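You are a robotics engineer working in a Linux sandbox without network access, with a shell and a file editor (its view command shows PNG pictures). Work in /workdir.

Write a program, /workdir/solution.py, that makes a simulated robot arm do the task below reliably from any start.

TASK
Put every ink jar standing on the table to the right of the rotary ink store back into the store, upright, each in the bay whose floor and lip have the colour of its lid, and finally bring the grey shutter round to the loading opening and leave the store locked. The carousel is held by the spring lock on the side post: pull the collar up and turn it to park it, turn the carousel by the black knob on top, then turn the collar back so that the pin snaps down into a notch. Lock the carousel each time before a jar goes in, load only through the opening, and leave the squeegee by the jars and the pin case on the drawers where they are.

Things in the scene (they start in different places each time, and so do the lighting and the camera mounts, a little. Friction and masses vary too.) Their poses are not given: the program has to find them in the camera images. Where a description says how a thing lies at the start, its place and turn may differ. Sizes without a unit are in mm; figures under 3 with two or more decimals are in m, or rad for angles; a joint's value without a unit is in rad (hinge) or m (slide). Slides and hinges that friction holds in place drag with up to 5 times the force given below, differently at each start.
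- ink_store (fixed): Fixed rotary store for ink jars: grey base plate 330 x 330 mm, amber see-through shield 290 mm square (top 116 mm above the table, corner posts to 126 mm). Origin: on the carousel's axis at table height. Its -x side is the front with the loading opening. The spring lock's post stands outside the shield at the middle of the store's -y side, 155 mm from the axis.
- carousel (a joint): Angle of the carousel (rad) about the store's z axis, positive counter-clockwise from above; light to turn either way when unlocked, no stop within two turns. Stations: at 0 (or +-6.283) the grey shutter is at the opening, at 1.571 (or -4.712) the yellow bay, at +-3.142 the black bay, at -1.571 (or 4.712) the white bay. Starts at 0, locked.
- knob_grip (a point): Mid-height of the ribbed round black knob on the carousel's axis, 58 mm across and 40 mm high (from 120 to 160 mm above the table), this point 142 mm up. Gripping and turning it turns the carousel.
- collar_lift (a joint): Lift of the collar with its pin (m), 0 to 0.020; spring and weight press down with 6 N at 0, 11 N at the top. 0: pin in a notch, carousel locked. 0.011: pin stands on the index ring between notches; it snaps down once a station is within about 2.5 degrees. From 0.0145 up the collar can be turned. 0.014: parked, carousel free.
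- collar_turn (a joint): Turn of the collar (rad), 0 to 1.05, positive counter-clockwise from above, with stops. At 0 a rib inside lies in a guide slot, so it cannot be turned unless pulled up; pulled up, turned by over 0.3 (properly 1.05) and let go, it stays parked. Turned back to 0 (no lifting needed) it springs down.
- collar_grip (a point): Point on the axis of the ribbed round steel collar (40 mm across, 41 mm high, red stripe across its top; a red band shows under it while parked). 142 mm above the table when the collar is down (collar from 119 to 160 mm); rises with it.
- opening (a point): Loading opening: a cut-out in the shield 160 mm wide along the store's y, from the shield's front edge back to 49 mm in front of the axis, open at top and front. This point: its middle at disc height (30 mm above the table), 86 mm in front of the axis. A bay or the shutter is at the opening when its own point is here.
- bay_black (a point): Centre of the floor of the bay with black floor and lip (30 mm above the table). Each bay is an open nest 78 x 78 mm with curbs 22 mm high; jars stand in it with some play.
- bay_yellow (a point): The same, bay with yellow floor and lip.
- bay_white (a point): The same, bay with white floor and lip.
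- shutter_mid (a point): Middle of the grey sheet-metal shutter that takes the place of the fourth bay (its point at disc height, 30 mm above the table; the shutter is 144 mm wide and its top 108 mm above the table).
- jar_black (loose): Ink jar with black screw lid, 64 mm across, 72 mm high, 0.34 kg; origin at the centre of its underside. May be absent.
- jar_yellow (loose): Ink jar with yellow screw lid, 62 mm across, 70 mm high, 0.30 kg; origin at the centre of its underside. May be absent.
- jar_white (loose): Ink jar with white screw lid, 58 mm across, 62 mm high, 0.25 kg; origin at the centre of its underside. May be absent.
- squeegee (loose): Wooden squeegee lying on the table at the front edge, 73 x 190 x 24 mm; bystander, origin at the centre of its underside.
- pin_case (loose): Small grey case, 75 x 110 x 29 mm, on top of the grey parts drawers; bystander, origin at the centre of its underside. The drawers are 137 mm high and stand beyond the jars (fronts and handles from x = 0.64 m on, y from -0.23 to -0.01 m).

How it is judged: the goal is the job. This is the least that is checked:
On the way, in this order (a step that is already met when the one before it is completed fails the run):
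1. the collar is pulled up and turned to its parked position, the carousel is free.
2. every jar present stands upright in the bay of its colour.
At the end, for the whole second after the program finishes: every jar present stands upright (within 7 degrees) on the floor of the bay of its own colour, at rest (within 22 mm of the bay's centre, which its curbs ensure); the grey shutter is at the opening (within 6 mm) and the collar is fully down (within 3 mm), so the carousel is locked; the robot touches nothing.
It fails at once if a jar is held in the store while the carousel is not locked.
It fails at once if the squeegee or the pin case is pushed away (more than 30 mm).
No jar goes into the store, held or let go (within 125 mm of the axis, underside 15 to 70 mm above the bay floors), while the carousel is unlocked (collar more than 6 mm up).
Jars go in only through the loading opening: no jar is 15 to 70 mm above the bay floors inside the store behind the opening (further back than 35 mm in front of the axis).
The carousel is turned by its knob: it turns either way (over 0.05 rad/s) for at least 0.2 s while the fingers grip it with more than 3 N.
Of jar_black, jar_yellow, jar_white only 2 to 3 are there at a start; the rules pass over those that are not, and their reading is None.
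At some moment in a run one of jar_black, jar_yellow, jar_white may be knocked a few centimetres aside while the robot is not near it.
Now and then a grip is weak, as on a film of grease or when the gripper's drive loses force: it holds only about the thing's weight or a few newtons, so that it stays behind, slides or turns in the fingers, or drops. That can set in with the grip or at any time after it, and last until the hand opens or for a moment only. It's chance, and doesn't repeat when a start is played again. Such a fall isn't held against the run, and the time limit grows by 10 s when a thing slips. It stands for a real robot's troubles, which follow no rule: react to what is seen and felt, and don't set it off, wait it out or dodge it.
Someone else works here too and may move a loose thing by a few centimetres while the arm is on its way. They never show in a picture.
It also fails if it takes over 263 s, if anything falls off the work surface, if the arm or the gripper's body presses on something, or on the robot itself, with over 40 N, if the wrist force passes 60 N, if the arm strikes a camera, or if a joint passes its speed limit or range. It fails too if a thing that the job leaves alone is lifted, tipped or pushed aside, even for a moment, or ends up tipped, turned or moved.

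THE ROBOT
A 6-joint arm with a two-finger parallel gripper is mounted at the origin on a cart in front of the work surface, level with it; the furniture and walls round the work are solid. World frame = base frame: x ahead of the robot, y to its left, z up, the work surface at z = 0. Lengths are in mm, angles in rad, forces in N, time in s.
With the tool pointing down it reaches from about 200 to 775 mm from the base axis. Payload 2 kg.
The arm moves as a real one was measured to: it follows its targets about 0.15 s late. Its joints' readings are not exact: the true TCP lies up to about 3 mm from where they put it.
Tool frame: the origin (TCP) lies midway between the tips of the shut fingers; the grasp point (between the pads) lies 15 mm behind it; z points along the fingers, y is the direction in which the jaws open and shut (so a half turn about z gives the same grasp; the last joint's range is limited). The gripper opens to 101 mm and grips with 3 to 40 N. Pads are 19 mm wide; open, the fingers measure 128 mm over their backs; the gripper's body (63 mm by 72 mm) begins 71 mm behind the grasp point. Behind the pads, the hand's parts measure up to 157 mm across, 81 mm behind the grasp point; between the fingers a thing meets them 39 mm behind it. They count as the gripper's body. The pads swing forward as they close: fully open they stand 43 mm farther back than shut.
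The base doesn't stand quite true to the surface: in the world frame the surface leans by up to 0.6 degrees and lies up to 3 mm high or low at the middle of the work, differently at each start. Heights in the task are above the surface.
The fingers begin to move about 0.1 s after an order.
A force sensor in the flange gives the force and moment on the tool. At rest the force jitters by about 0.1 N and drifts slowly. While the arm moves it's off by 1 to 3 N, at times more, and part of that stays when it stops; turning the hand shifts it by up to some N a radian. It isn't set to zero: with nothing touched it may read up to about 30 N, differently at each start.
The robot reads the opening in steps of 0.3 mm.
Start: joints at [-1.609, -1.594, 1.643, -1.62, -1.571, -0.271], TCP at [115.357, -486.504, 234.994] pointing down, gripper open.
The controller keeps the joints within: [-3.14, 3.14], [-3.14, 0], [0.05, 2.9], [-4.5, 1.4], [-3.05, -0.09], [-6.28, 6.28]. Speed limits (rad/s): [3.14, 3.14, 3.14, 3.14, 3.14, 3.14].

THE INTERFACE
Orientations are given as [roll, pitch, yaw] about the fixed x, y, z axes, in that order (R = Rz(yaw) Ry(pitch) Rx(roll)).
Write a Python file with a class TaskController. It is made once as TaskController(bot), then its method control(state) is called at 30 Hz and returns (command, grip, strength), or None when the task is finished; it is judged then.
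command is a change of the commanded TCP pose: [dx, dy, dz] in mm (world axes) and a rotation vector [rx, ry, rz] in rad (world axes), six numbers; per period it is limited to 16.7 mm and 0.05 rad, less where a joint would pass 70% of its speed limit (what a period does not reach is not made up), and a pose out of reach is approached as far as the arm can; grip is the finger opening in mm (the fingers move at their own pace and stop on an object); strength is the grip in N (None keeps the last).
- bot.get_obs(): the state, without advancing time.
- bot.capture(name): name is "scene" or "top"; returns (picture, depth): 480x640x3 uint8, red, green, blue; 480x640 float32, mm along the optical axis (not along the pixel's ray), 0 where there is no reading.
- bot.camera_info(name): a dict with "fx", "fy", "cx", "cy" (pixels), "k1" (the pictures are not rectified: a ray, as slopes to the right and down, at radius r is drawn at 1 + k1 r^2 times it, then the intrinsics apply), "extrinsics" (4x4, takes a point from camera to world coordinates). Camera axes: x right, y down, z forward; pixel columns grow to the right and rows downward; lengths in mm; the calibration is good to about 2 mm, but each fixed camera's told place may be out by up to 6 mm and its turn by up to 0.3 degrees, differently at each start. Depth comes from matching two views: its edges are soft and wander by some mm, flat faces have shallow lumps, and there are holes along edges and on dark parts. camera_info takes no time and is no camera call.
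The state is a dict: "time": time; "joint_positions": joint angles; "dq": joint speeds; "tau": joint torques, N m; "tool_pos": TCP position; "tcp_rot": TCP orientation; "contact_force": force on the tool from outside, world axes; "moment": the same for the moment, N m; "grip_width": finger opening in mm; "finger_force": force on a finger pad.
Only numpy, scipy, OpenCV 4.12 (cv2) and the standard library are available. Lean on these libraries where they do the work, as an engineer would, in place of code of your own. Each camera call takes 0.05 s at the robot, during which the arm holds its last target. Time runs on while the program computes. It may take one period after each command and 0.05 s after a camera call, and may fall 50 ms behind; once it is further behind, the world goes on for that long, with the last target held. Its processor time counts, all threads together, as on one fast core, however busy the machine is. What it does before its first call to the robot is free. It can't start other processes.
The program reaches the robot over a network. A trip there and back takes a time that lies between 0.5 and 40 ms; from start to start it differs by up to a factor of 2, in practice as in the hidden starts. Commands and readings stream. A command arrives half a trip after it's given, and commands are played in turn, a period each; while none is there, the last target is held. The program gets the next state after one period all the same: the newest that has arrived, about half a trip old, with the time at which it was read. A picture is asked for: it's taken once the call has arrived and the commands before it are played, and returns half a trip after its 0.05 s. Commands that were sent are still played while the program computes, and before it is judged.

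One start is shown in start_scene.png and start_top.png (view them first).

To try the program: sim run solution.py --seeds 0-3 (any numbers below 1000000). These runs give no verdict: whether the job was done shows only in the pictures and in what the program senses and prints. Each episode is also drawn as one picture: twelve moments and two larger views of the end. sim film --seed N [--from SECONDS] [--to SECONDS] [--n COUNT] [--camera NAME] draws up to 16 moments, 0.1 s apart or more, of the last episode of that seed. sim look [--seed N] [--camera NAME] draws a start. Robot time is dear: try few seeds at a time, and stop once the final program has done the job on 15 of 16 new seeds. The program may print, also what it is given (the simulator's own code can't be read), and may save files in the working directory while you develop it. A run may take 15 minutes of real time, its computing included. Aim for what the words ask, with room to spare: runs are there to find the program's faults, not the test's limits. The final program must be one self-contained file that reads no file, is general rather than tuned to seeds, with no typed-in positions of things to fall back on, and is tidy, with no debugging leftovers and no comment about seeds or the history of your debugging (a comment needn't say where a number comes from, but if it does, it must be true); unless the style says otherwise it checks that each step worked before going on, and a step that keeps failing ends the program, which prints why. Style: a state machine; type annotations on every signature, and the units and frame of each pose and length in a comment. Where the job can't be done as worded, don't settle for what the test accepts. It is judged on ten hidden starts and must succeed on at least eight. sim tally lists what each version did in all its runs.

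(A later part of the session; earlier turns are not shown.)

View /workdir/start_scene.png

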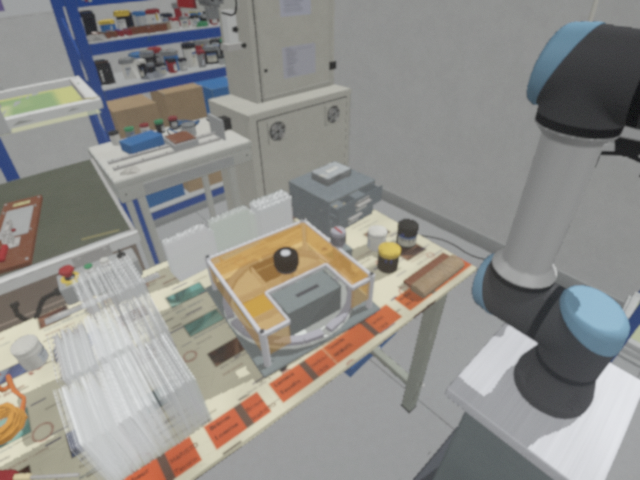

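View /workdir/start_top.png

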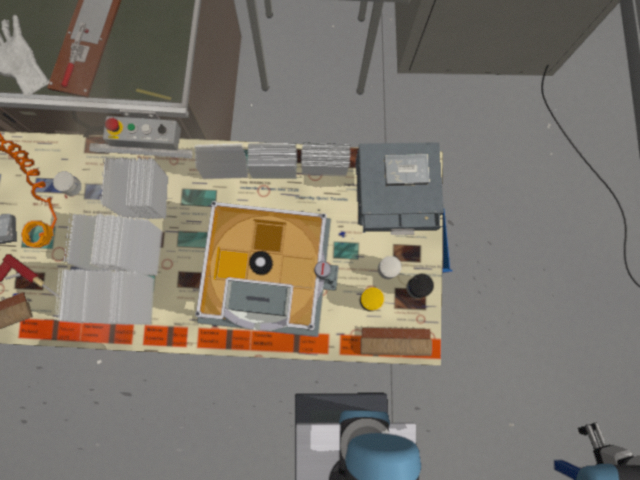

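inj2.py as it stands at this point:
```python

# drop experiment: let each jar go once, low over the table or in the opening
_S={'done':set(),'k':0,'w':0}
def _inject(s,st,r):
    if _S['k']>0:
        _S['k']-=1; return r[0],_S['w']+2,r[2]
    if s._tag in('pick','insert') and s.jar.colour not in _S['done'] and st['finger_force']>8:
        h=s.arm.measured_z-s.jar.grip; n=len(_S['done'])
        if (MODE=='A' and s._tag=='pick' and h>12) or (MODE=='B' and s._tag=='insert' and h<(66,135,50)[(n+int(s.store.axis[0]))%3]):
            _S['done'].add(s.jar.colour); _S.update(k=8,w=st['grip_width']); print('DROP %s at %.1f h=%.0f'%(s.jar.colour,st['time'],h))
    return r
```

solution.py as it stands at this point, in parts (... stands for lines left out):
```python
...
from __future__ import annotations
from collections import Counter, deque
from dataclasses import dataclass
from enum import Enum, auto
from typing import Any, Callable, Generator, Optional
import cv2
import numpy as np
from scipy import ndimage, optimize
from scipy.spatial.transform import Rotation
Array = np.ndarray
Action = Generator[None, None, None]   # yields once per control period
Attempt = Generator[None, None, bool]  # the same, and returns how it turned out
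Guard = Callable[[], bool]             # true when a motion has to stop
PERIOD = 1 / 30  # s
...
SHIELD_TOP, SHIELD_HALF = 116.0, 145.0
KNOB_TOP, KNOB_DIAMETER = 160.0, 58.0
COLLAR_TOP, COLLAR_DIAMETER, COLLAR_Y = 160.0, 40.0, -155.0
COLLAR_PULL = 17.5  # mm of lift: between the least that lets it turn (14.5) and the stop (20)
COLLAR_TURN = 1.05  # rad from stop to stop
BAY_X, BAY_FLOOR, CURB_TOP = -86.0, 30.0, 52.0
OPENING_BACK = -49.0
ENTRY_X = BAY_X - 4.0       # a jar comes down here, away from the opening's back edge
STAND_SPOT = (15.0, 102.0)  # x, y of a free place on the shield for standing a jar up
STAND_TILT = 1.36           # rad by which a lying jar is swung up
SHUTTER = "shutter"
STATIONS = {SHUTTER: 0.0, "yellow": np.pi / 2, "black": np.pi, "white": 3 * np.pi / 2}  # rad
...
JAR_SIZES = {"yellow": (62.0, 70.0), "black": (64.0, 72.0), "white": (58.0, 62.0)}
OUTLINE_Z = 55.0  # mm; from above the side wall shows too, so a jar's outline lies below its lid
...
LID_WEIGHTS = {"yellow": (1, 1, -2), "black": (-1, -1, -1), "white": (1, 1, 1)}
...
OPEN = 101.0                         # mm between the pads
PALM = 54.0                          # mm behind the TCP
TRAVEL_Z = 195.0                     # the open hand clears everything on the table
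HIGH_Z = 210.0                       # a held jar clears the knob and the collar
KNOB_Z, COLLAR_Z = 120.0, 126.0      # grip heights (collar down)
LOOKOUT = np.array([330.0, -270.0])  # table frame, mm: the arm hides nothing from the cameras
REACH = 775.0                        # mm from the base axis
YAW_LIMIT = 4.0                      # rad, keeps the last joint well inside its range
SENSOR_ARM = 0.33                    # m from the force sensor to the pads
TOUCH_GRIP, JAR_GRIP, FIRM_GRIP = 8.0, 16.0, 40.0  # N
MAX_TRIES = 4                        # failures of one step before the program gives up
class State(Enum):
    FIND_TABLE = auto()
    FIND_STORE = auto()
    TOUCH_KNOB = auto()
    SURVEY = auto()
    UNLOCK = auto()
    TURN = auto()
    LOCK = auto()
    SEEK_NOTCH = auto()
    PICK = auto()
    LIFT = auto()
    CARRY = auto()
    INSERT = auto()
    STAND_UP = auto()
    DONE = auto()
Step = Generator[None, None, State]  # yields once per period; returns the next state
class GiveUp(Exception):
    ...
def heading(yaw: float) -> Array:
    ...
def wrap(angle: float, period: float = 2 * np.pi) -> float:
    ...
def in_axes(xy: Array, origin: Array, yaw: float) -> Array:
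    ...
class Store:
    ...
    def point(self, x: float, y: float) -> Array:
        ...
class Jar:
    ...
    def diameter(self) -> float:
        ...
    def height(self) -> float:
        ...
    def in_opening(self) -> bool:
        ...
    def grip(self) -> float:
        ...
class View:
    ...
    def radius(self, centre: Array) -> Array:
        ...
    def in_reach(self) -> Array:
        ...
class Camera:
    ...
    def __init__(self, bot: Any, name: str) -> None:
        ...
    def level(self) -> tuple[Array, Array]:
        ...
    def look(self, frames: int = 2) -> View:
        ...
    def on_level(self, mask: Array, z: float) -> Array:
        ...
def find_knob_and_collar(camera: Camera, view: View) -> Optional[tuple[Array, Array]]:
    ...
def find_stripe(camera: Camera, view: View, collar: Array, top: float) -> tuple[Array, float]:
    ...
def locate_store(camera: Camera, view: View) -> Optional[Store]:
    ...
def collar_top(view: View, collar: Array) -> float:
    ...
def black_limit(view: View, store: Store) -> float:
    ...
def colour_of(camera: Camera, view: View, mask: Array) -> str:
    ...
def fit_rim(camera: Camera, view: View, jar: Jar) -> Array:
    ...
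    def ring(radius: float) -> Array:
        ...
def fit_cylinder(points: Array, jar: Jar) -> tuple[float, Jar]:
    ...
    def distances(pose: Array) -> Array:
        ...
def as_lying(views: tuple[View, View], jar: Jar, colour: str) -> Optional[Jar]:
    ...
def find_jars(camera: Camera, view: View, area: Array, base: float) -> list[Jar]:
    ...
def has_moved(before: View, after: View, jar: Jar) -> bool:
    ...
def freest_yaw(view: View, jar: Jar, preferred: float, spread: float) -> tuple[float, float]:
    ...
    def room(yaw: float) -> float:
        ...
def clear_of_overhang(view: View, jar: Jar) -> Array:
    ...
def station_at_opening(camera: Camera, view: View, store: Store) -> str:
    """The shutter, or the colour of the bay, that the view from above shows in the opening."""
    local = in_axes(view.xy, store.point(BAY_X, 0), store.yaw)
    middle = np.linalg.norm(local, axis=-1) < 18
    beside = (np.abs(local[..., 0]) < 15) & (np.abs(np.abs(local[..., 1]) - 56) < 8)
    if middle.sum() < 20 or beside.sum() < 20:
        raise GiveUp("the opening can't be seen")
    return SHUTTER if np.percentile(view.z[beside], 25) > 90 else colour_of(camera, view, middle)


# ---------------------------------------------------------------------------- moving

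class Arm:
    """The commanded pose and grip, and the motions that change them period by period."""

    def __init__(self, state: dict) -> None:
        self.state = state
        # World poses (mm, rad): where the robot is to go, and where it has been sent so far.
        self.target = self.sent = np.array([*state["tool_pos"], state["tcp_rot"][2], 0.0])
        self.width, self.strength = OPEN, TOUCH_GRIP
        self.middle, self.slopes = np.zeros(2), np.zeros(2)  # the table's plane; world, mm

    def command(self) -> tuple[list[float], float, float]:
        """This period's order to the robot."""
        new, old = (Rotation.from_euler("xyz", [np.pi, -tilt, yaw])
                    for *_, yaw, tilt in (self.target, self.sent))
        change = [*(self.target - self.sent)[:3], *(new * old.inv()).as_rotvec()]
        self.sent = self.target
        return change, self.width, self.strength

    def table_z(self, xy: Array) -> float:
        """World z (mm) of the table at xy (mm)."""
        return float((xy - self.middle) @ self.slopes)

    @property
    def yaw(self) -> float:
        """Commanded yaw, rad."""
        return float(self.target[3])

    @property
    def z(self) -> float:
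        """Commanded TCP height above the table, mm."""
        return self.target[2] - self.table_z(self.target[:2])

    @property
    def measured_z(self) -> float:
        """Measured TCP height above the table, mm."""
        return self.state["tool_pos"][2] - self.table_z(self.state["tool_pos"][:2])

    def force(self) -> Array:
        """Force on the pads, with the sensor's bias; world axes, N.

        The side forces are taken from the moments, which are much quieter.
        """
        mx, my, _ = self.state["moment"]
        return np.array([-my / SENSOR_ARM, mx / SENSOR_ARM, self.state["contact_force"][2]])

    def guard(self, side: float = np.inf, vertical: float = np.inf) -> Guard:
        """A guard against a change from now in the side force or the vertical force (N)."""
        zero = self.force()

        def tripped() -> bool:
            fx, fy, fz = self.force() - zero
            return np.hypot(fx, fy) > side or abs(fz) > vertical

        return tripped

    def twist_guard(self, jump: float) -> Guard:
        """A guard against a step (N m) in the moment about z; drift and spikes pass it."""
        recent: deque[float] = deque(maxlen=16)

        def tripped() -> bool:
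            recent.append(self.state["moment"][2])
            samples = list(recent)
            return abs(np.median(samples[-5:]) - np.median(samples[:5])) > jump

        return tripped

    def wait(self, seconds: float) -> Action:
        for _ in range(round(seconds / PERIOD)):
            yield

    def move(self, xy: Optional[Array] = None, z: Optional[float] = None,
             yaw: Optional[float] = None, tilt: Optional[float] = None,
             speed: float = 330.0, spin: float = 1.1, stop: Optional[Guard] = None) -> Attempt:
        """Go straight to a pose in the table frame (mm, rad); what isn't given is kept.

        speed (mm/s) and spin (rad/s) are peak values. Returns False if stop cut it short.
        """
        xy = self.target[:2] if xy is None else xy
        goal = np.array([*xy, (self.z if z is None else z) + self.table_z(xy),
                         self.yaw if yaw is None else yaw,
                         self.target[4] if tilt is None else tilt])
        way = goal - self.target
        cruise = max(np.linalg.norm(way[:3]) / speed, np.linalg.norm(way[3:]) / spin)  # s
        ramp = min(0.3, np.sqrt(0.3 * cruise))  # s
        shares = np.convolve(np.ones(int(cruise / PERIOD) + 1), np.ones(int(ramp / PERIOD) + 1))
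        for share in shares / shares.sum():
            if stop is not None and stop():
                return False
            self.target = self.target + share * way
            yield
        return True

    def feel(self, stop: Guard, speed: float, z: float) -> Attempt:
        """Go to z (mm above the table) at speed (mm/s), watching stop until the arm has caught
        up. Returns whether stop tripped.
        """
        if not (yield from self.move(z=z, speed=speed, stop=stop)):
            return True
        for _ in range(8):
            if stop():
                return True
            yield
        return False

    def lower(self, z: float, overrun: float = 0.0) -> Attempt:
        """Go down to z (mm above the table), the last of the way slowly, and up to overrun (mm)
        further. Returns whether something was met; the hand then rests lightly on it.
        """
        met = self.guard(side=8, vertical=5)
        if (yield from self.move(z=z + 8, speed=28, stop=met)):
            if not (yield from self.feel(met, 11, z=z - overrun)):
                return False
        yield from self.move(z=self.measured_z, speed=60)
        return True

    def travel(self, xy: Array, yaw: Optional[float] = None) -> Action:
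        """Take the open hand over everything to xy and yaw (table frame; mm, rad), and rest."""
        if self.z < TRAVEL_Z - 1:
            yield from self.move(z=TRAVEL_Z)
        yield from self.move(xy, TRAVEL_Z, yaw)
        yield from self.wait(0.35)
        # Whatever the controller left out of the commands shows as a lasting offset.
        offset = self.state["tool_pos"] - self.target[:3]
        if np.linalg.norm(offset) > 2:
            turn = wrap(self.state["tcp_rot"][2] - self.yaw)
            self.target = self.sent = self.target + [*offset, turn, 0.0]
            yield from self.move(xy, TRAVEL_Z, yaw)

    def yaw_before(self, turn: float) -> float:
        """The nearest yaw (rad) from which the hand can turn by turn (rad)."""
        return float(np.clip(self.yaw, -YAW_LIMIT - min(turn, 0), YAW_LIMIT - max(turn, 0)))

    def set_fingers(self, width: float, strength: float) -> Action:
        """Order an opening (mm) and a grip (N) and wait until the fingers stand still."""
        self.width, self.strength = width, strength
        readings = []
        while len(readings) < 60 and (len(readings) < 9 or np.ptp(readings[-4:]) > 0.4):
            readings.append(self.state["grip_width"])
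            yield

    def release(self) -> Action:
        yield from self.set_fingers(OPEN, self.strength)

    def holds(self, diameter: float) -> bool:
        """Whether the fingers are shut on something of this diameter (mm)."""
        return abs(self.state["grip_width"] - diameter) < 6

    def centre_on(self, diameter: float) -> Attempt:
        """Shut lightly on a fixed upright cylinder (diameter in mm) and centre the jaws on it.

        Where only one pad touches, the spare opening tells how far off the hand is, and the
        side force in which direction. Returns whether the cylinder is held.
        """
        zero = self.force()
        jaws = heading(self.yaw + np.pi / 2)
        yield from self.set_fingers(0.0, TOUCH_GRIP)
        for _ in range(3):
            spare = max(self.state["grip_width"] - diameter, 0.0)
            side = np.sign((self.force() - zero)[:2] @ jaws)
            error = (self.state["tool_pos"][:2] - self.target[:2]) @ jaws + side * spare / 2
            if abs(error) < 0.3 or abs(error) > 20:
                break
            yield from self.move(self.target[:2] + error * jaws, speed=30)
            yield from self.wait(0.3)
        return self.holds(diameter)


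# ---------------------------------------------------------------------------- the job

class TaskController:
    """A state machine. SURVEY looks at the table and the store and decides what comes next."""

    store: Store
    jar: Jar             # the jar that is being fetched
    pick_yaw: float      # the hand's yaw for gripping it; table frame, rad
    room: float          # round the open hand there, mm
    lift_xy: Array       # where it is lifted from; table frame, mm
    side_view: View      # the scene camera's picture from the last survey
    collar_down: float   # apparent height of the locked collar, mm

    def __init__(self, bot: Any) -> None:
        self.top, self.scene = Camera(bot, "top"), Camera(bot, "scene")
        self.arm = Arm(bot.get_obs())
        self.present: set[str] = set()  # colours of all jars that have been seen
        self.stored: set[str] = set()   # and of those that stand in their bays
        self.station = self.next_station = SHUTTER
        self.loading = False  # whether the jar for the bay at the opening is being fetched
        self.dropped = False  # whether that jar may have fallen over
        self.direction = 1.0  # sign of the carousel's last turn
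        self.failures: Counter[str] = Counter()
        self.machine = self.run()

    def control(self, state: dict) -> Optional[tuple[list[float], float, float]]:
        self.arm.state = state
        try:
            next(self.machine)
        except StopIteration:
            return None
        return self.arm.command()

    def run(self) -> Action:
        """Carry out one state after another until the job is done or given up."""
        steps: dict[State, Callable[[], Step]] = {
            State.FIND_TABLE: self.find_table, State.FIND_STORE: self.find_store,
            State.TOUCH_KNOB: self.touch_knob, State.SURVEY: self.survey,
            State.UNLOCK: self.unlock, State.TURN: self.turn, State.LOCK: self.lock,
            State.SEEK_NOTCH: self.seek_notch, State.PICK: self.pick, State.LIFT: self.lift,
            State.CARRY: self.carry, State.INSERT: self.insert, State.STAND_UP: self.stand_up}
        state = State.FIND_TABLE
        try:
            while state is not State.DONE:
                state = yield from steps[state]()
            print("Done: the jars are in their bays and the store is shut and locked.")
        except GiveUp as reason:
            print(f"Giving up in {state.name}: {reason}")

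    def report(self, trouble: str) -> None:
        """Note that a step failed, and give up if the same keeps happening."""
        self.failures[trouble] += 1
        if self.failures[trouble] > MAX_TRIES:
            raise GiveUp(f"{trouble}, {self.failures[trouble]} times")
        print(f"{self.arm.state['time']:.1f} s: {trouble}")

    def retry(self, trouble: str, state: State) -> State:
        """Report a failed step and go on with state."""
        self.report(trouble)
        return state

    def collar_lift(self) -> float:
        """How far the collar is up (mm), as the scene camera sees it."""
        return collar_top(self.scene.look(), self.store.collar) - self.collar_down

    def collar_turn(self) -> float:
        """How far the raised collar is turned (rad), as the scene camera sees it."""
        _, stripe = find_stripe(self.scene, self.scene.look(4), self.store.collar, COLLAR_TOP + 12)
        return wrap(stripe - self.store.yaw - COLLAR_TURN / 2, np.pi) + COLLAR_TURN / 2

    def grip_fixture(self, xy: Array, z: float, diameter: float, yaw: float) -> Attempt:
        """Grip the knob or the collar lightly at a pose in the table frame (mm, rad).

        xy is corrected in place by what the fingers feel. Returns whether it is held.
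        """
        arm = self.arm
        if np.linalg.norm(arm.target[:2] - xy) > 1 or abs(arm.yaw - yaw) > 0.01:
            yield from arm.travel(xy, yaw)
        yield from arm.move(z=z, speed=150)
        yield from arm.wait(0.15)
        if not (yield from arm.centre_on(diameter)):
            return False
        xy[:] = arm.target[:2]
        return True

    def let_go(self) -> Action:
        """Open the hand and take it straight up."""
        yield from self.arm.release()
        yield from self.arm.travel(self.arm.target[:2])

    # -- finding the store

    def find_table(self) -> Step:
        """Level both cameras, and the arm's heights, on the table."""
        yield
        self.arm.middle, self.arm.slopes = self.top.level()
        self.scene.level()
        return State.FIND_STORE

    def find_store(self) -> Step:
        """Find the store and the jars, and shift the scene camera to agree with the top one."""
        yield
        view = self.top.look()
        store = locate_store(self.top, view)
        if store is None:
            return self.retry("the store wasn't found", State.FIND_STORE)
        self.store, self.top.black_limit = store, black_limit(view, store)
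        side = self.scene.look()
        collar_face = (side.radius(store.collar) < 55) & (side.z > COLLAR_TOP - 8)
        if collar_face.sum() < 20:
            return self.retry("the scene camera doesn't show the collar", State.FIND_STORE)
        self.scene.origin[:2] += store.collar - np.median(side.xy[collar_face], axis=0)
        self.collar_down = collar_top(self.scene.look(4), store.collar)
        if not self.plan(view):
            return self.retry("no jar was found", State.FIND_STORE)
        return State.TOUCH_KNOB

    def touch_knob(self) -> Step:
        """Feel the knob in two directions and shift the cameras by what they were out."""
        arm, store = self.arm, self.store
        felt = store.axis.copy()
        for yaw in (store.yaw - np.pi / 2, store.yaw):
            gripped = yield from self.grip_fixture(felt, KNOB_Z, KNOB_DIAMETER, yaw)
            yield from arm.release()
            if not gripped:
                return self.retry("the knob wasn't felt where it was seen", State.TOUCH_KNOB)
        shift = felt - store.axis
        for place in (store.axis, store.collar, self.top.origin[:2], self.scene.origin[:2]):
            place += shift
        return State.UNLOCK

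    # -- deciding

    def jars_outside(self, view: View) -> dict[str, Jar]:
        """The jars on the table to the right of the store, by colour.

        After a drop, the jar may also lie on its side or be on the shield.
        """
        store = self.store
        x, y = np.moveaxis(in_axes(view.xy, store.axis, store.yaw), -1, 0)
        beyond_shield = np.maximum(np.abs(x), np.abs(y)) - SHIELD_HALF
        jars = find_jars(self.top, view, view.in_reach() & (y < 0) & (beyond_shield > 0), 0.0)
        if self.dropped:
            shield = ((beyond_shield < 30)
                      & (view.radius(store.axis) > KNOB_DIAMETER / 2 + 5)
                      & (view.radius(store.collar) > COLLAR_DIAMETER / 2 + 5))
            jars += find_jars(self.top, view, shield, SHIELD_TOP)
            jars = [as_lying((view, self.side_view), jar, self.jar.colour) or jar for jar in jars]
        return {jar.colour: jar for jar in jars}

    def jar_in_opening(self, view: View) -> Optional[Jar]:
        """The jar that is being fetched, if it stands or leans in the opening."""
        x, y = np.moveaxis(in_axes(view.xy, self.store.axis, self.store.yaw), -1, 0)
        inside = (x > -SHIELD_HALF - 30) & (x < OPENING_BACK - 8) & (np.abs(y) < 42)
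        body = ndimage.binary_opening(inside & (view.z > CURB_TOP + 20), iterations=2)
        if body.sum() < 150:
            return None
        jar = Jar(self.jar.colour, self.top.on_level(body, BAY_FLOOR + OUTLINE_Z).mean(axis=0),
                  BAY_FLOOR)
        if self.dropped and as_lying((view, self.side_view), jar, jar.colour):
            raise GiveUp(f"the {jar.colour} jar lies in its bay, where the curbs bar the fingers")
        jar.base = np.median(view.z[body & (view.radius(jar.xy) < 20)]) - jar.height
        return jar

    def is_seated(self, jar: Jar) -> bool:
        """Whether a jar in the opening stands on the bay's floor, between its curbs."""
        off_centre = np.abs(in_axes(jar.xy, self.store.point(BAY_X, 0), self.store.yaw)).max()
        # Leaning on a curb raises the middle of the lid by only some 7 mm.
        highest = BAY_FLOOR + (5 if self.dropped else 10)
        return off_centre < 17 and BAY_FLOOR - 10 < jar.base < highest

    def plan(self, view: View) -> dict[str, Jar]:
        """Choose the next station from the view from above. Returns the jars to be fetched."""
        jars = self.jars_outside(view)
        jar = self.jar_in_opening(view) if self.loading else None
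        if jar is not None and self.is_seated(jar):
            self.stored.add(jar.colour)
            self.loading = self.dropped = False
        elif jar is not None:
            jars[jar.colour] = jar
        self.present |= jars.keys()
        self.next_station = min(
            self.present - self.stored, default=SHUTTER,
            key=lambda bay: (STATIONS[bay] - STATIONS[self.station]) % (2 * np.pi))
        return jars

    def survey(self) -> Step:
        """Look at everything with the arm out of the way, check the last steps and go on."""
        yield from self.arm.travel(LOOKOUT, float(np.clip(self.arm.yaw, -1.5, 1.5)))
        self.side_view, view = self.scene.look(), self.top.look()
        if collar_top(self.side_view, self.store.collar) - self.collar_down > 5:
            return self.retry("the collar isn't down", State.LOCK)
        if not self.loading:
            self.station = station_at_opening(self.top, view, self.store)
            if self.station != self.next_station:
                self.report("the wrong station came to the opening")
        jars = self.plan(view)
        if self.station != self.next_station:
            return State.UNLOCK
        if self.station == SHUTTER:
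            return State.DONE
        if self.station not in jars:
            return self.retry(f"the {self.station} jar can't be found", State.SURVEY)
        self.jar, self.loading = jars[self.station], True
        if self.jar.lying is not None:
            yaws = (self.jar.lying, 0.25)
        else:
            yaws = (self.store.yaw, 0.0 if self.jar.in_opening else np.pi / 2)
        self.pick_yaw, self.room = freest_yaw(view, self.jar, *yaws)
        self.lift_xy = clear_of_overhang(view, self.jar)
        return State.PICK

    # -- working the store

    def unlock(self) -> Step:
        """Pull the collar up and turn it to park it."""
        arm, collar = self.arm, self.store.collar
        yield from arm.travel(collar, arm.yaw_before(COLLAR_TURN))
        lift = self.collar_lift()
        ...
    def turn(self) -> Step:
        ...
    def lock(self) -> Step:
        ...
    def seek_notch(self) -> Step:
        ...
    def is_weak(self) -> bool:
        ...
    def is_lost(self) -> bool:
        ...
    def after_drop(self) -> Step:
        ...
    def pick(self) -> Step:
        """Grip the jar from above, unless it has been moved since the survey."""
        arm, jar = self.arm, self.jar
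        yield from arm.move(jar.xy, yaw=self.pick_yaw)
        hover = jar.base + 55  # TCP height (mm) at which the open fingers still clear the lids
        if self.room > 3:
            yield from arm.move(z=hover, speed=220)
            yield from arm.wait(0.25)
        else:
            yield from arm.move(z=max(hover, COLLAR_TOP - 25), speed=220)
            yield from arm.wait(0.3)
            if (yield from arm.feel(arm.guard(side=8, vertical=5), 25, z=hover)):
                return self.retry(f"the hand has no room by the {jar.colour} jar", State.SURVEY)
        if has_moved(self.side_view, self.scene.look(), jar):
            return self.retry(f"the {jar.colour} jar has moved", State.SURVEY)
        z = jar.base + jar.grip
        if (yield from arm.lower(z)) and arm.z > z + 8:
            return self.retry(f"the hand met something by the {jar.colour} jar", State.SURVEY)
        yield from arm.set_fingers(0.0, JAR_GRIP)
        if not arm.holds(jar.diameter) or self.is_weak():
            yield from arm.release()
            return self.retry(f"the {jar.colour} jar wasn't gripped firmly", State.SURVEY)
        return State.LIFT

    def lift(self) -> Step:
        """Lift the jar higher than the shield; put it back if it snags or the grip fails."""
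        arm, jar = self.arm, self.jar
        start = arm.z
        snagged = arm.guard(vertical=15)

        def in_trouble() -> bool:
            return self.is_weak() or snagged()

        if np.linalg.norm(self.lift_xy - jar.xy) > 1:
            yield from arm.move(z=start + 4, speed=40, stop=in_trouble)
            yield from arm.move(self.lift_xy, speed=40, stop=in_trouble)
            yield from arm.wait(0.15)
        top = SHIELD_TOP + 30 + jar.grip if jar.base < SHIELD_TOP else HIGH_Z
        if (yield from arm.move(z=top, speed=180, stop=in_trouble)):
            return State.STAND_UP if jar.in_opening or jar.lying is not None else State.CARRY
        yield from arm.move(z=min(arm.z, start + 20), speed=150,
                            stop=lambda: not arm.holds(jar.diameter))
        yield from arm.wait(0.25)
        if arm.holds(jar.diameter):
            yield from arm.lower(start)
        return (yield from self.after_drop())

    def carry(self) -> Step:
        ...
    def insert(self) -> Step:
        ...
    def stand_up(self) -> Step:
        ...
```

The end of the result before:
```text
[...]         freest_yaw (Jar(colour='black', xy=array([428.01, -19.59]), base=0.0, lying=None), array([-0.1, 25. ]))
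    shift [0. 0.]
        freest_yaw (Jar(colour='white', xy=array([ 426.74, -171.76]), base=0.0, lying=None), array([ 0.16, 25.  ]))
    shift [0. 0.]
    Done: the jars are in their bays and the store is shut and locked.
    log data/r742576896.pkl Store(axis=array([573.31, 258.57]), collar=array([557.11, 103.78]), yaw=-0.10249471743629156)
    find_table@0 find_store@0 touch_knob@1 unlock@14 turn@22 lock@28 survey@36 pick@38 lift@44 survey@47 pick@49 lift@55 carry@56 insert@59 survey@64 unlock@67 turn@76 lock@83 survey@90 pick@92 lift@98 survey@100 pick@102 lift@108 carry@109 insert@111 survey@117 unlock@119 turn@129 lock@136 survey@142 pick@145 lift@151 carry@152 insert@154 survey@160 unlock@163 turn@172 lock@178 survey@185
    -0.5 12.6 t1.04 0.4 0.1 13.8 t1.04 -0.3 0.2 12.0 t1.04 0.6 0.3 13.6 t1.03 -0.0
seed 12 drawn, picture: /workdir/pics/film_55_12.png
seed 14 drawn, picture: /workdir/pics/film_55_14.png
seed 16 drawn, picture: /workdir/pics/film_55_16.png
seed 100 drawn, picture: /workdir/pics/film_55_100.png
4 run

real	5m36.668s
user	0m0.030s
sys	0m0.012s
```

```bash
cd /workdir; python3 - <<'E'
s=open('solution.py').read()
def rep(a,b):
    global s
    assert s.count(a)==1,a
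    s=s.replace(a,b)
rep("        snagged = arm.guard(vertical=15)\n","")
rep("self.is_weak() or snagged()","self.is_weak() or arm.force()[2] < self.empty_force - 12")
rep("        z = jar.base + jar.grip\n","        z, self.empty_force = jar.base + jar.grip, arm.force()[2]\n")
rep("    side_view: View ","    empty_force: float   # the sensor's z reading just before the jar is gripped, N\n    side_view: View ")
open('solution.py','w').write(s)
E
md5sum solution.py; sim run solution.py --seeds 200-207 | grep -v drawn
```

```text
0ebbdbe2f35914832f4ba0de3ea4c32c  solution.py
seed 200: ran (125.45 s, 1.2 s of it while the program computed)
  peaks (forces smoothed over 0.04 s; joint_speed as a share of its limit): {'wrist_N': 15.17, 'joint_speed': 0.59}
  printed:
    Done: the jars are in their bays and the store is shut and locked.
seed 201: ran (171.82 s, 0.99 s of it while the program computed)
  peaks (forces smoothed over 0.04 s; joint_speed as a share of its limit): {'wrist_N': 14.19, 'joint_speed': 0.5}; upsets: ['jar_yellow knocked at 10.1 s']
  printed:
    Done: the jars are in their bays and the store is shut and locked.
seed 202: ran (169.23 s, 1.17 s of it while the program computed)
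  peaks (forces smoothed over 0.04 s; joint_speed as a share of its limit): {'wrist_N': 14.4, 'joint_speed': 0.5}; upsets: ['jar_black knocked at 31.5 s']
  printed:
    Done: the jars are in their bays and the store is shut and locked.
seed 203: ran (167.32 s, 1.18 s of it while the program computed)
  peaks (forces smoothed over 0.04 s; joint_speed as a share of its limit): {'wrist_N': 14.51, 'joint_speed': 0.59}; upsets: ['jar_white knocked at 13.7 s', 'jar_black was moved 23 mm at 40.4 s']
  printed:
    Done: the jars are in their bays and the store is shut and locked.
seed 204: ran (84.84 s, 0.34 s of it while the program computed)
  peaks (forces smoothed over 0.04 s; joint_speed as a share of its limit): {'wrist_N': 14.47, 'joint_speed': 0.46}; upsets: ['jar_black knocked at 22.3 s']
  printed:
    80.5 s: the black jar can't be found
    81.2 s: the black jar can't be found
    81.9 s: the black jar can't be found
    82.5 s: the black jar can't be found
    Giving up in SURVEY: the black jar can't be found, 5 times
seed 205: ran (83.58 s, 0.83 s of it while the program computed)
  peaks (forces smoothed over 0.04 s; joint_speed as a share of its limit): {'wrist_N': 12.65, 'joint_speed': 0.45}; upsets: ['jar_black knocked at 12.6 s']
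  printed:
    79.1 s: the black jar can't be found
    79.8 s: the black jar can't be found
    80.5 s: the black jar can't be found
    81.2 s: the black jar can't be found
    Giving up in SURVEY: the black jar can't be found, 5 times
seed 206: ran (126.99 s, 0.51 s of it while the program computed)
  peaks (forces smoothed over 0.04 s; joint_speed as a share of its limit): {'wrist_N': 14.2, 'joint_speed': 0.51}; upsets: ['jar_yellow was moved 22 mm at 15.5 s', 'jar_white knocked at 56.1 s']
  printed:
    Done: the jars are in their bays and the store is shut and locked.
seed 207: ran (126.57 s, 0.35 s of it while the program computed)
  peaks (forces smoothed over 0.04 s; joint_speed as a share of its limit): {'wrist_N': 14.6, 'joint_speed': 0.54}; upsets: ['jar_black was moved 16 mm at 2.2 s', 'jar_white knocked at 48.0 s']
  printed:
    Done: the jars are in their bays and the store is shut and locked.
8 run
```

View /workdir/pics/film_59_204.png

```bash
cd /workdir; ls -t pics | head -8
```

```text
The path /workdir/pics/film_59_204.png does not exist. Please provide a valid path.
```

```text
film_63_207.png
film_63_206.png
film_63_205.png
film_63_204.png
film_63_203.png
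film_63_202.png
film_63_201.png
film_63_200.png
```

View /workdir/pics/film_63_204.png

View /workdir/pics/film_63_205.png

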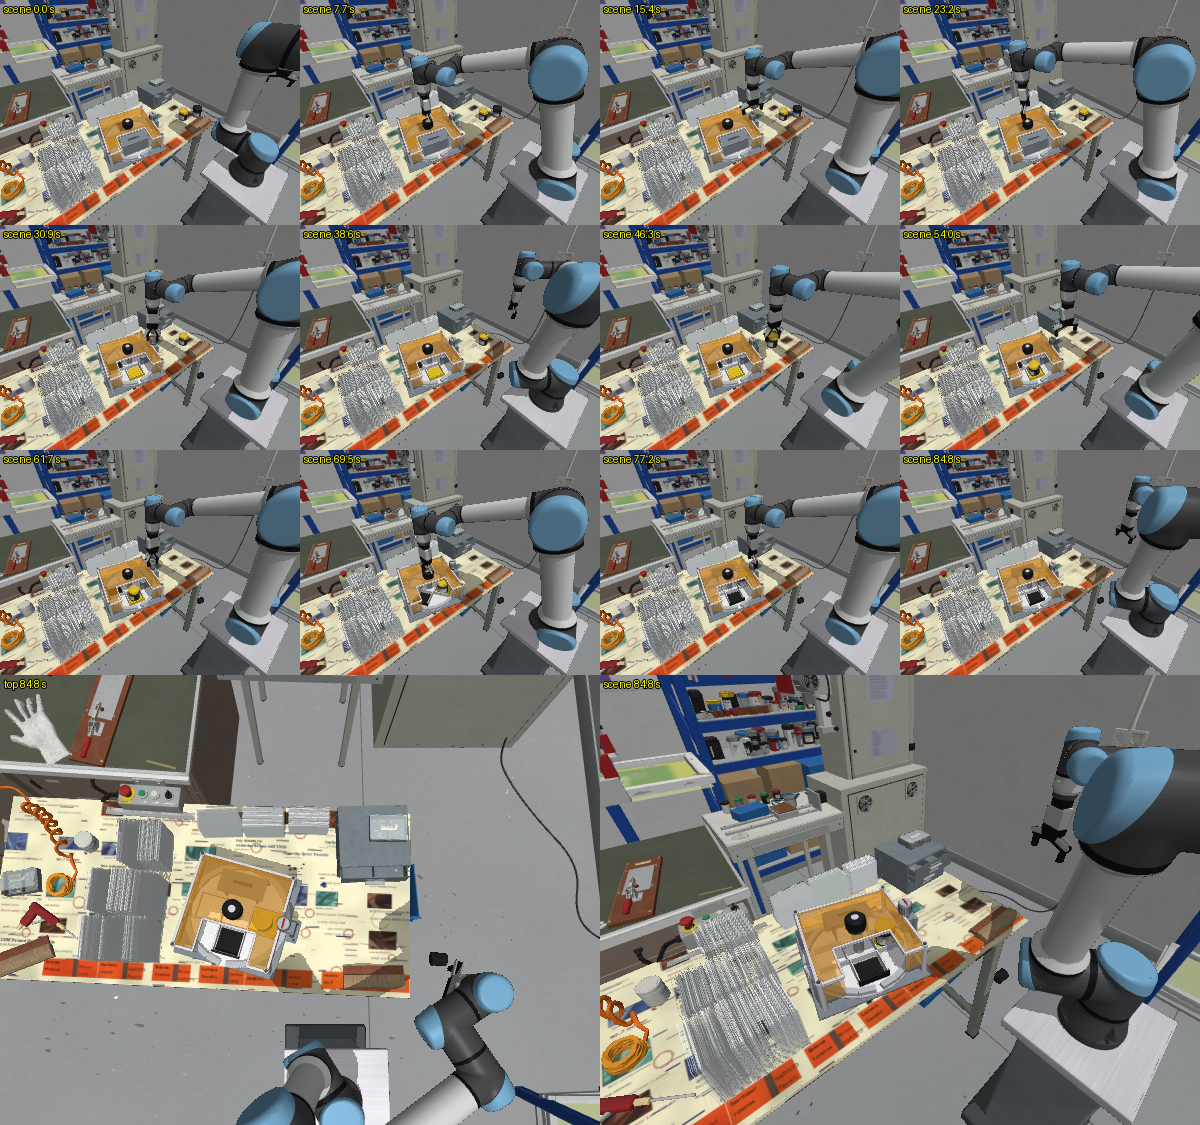

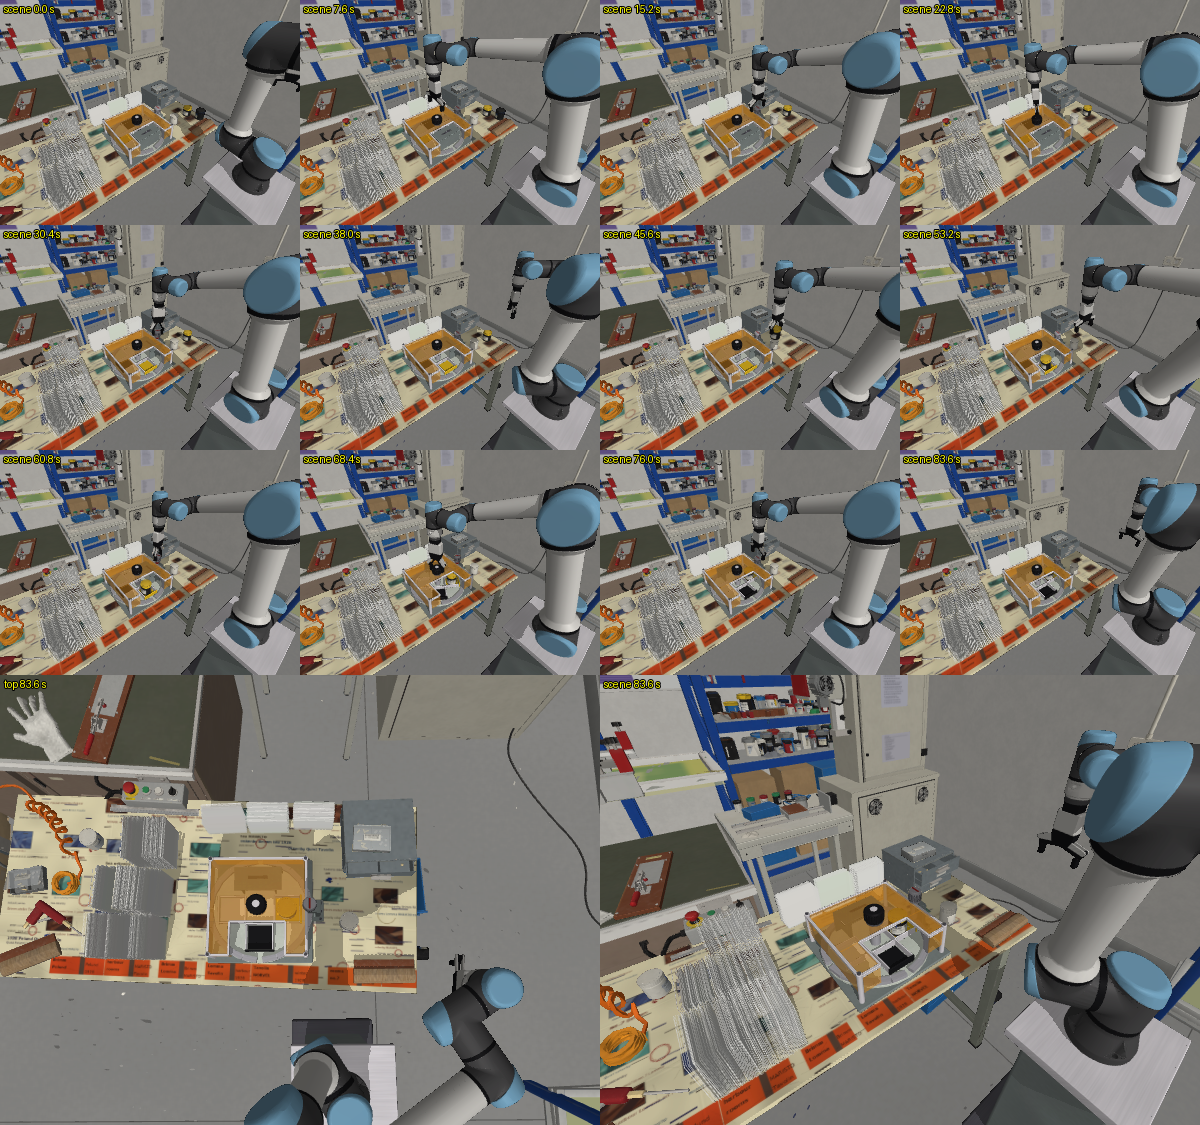

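```bash
cd /workdir; sim film --seed 204 --from 22.1 --to 22.9 --n 8;  sim film --seed 205 --from 12.4 --to 13.2 --n 8; python3 -c "
import cv2,glob,numpy as np,os
f=[sorted(glob.glob('pics/part_*_%d.png'%s),key=os.path.getmtime)[-1] for s in(204,205)]
cv2.imwrite('o1.png',np.vstack([cv2.resize(cv2.imread(x),None,fx=1.5,fy=1.5) for x in f]))"
```

View /workdir/o1.png

```text
picture: /workdir/pics/part_5_204.png
picture: /workdir/pics/part_6_205.png
```

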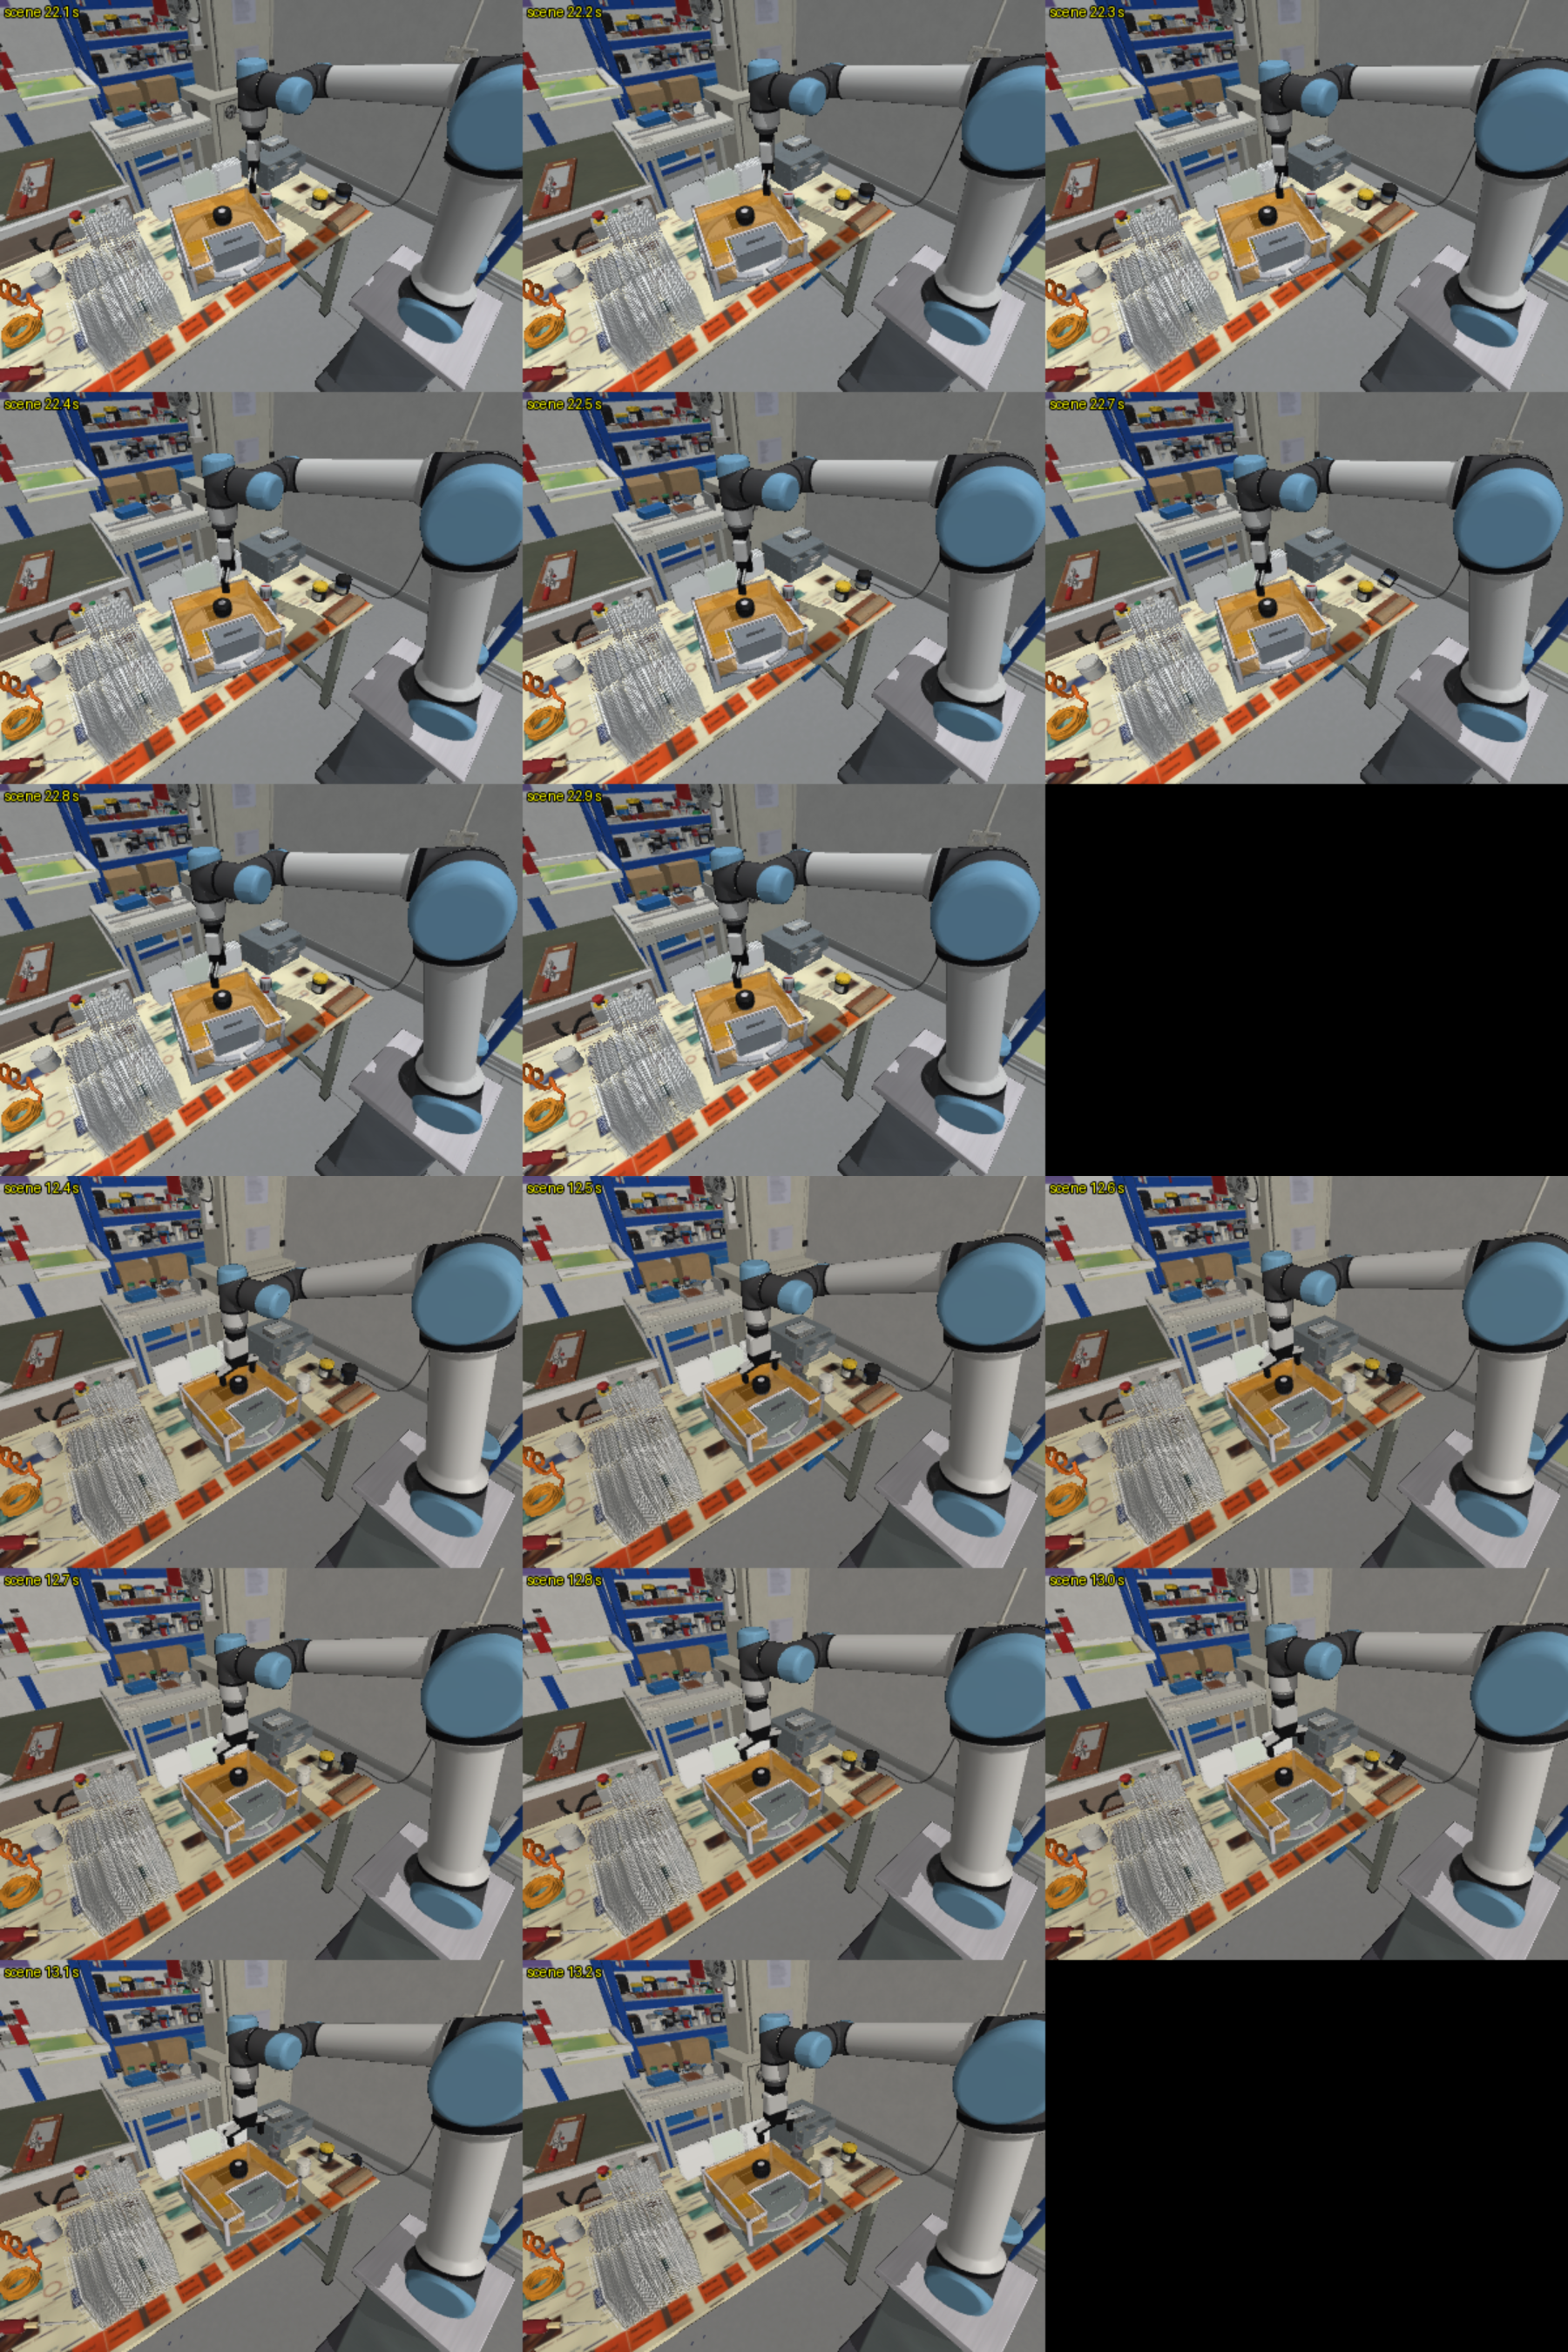

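```bash
cd /workdir; python3 - <<'E'
s=open('solution.py').read()
def rep(a,b):
    global s
    assert s.count(a)==1,a
    s=s.replace(a,b)
rep('''        After a drop, the jar may also lie on its side or be on the shield.
''','''        One that lies on its side is taken for the jar of the bay at the opening, unless that is
        seen standing. After a drop, the shield is searched too.
''')
rep('''            jars = [as_lying((view, self.side_view), jar, self.jar.colour) or jar for jar in jars]
        return {jar.colour: jar for jar in jars}
''','''        by_colour: dict[str, Jar] = {}
        for jar in jars:
            lying = self.station != SHUTTER and as_lying((view, self.side_view), jar, self.station)
            if lying:
                by_colour.setdefault(lying.colour, lying)
            else:
                by_colour[jar.colour] = jar
        return by_colour
''')
rep('''            return self.retry(f"the {self.station} jar can't be found", State.SURVEY)
''','''            return self.without_jar(view)
''')
rep('''    # -- working the store
''','''    def without_jar(self, view: View) -> State:
        """The next jar isn't seen: look again, and if it is gone, do the rest of the job.

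        A jar that fell from the hand might jam the carousel, so that ends the job instead.
        """
        trouble = f"the {self.station} jar can't be found"
        if self.dropped or self.failures[trouble] < 2:
            return self.retry(trouble, State.SURVEY)
        self.present.remove(self.station)
        self.missing.add(self.station)
        self.loading = False
        self.plan(view)
        return State.UNLOCK

    # -- working the store
''')
rep('''        self.present: set[str] = set()  # colours of all jars that have been seen
        self.stored: set[str] = set()   # and of those that stand in their bays
''','''        self.present: set[str] = set()  # colours of the jars that are there
        self.stored: set[str] = set()   # of those that stand in their bays
        self.missing: set[str] = set()  # of those that were there, and then were gone
''')
rep('''            print("Done: the jars are in their bays and the store is shut and locked.")
        except GiveUp as reason:
            print(f"Giving up in {state.name}: {reason}")
''','''        except GiveUp as reason:
            print(f"Giving up in {state.name}: {reason}")
            return
        gone = ", ".join(sorted(self.missing - self.stored))
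        print(f"Not done: gone from the table: {gone}." if gone else "Done.",
              f"Stored: {', '.join(sorted(self.stored))}. The store is shut and locked.")
''')
open('solution.py','w').write(s)
s=open('inj2.py').read()
s=s.replace("('pick','insert')","('lift','insert')").replace("s._tag=='pick' and h>12","s._tag=='lift' and h>22 and n<1").replace("k=8","k=6")
open('inj2.py','w').write(s)
E
awk 'length>100{print FNR}' solution.py; (cat solution.py shim.py inj2.py; echo "MODE='A'") > dev.py; sim run dev.py --seeds 12,14 | grep -v drawn & sleep 3; sim run solution.py --seeds 205 | grep -v drawn; wait
```

```text
seed 12: ran (160.77 s, 1.76 s of it while the program computed)
  peaks (forces smoothed over 0.04 s; joint_speed as a share of its limit): {'wrist_N': 14.8, 'joint_speed': 0.57}; upsets: ['jar_black knocked at 14.6 s']
  printed:
        locate_store Store(axis=array([557.7 , 292.52]), collar=array([557.95, 137.63]), yaw=0.0016185098174603325)
        freest_yaw (Jar(colour='yellow', xy=array([ 532.01, -138.56]), base=0.0, lying=None), array([ 1.05, 25.  ]))
    DROP yellow at 43.8 h=24
    45.6 s: the yellow jar wasn't held securely
        freest_yaw (Jar(colour='yellow', xy=array([ 460.12, -113.98]), base=0.0, lying=np.float64(2.8155144950084683)), array([ 2.63, 25.  ]))
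    69.5 s: the yellow jar had to be stood up
        freest_yaw (Jar(colour='yellow', xy=array([548.38, 390.34]), base=116.0, lying=None), array([-0.61, 25.  ]))
        freest_yaw (Jar(colour='black', xy=array([ 506.59, -194.  ]), base=0.0, lying=None), array([ 0., 25.]))
    Done. Stored: black, yellow. The store is shut and locked.
    log data/r593412122.pkl Store(axis=array([555.26, 288.63]), collar=array([556.19, 134.08]), yaw=0.0016185098174603325)
    find_table@0 find_store@0 touch_knob@1 unlock@13 turn@22 lock@28 survey@35 pick@38 lift@43 survey@46 pick@48 lift@55 stand_up@56 survey@70 pick@72 lift@79 carry@79 insert@80 survey@86 unlock@89 turn@98 lock@104 survey@111 pick@114 lift@120 carry@121 insert@124 survey@130 unlock@132 turn@141 lock@149 survey@157
    -1.3 12.8 t1.04 -0.2 -0.7 13.2 t1.06 0.1 -0.3 12.7 t1.03 -0.7
seed 14: ran (53.72 s, 1.39 s of it while the program computed)
  peaks (forces smoothed over 0.04 s; joint_speed as a share of its limit): {'wrist_N': 14.4, 'joint_speed': 0.49}; upsets: ['jar_white knocked at 46.9 s']
  printed:
        locate_store Store(axis=array([572.  , 265.34]), collar=array([556.08, 110.97]), yaw=-0.10277837455532958)
        freest_yaw (Jar(colour='yellow', xy=array([ 584.74, -163.68]), base=0.0, lying=None), array([-0.02, 25.  ]))
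    DROP yellow at 44.6 h=23
    46.4 s: the yellow jar wasn't held securely
    48.6 s: the yellow jar can't be found
    49.4 s: the yellow jar can't be found
    50.2 s: the yellow jar can't be found
    51.0 s: the yellow jar can't be found
    Giving up in SURVEY: the yellow jar can't be found, 5 times
    log data/r593277281.pkl Store(axis=array([573.29, 258.53]), collar=array([557.08, 103.76]), yaw=-0.10277837455532958)
    find_table@0 find_store@0 touch_knob@1 unlock@13 turn@22 lock@28 survey@36 pick@38 lift@44 survey@46 survey@49 survey@49 survey@50 survey@51
    -0.8 14.0 t1.03 -0.6
2 run
seed 205: ran (149.19 s, 1.07 s of it while the program computed)
  peaks (forces smoothed over 0.04 s; joint_speed as a share of its limit): {'wrist_N': 13.32, 'joint_speed': 0.57}; upsets: ['jar_black knocked at 12.6 s']
  printed:
    79.4 s: the black jar can't be found
    80.0 s: the black jar can't be found
    Not done: gone from the table: black. Stored: white, yellow. The store is shut and locked.
1 run
```

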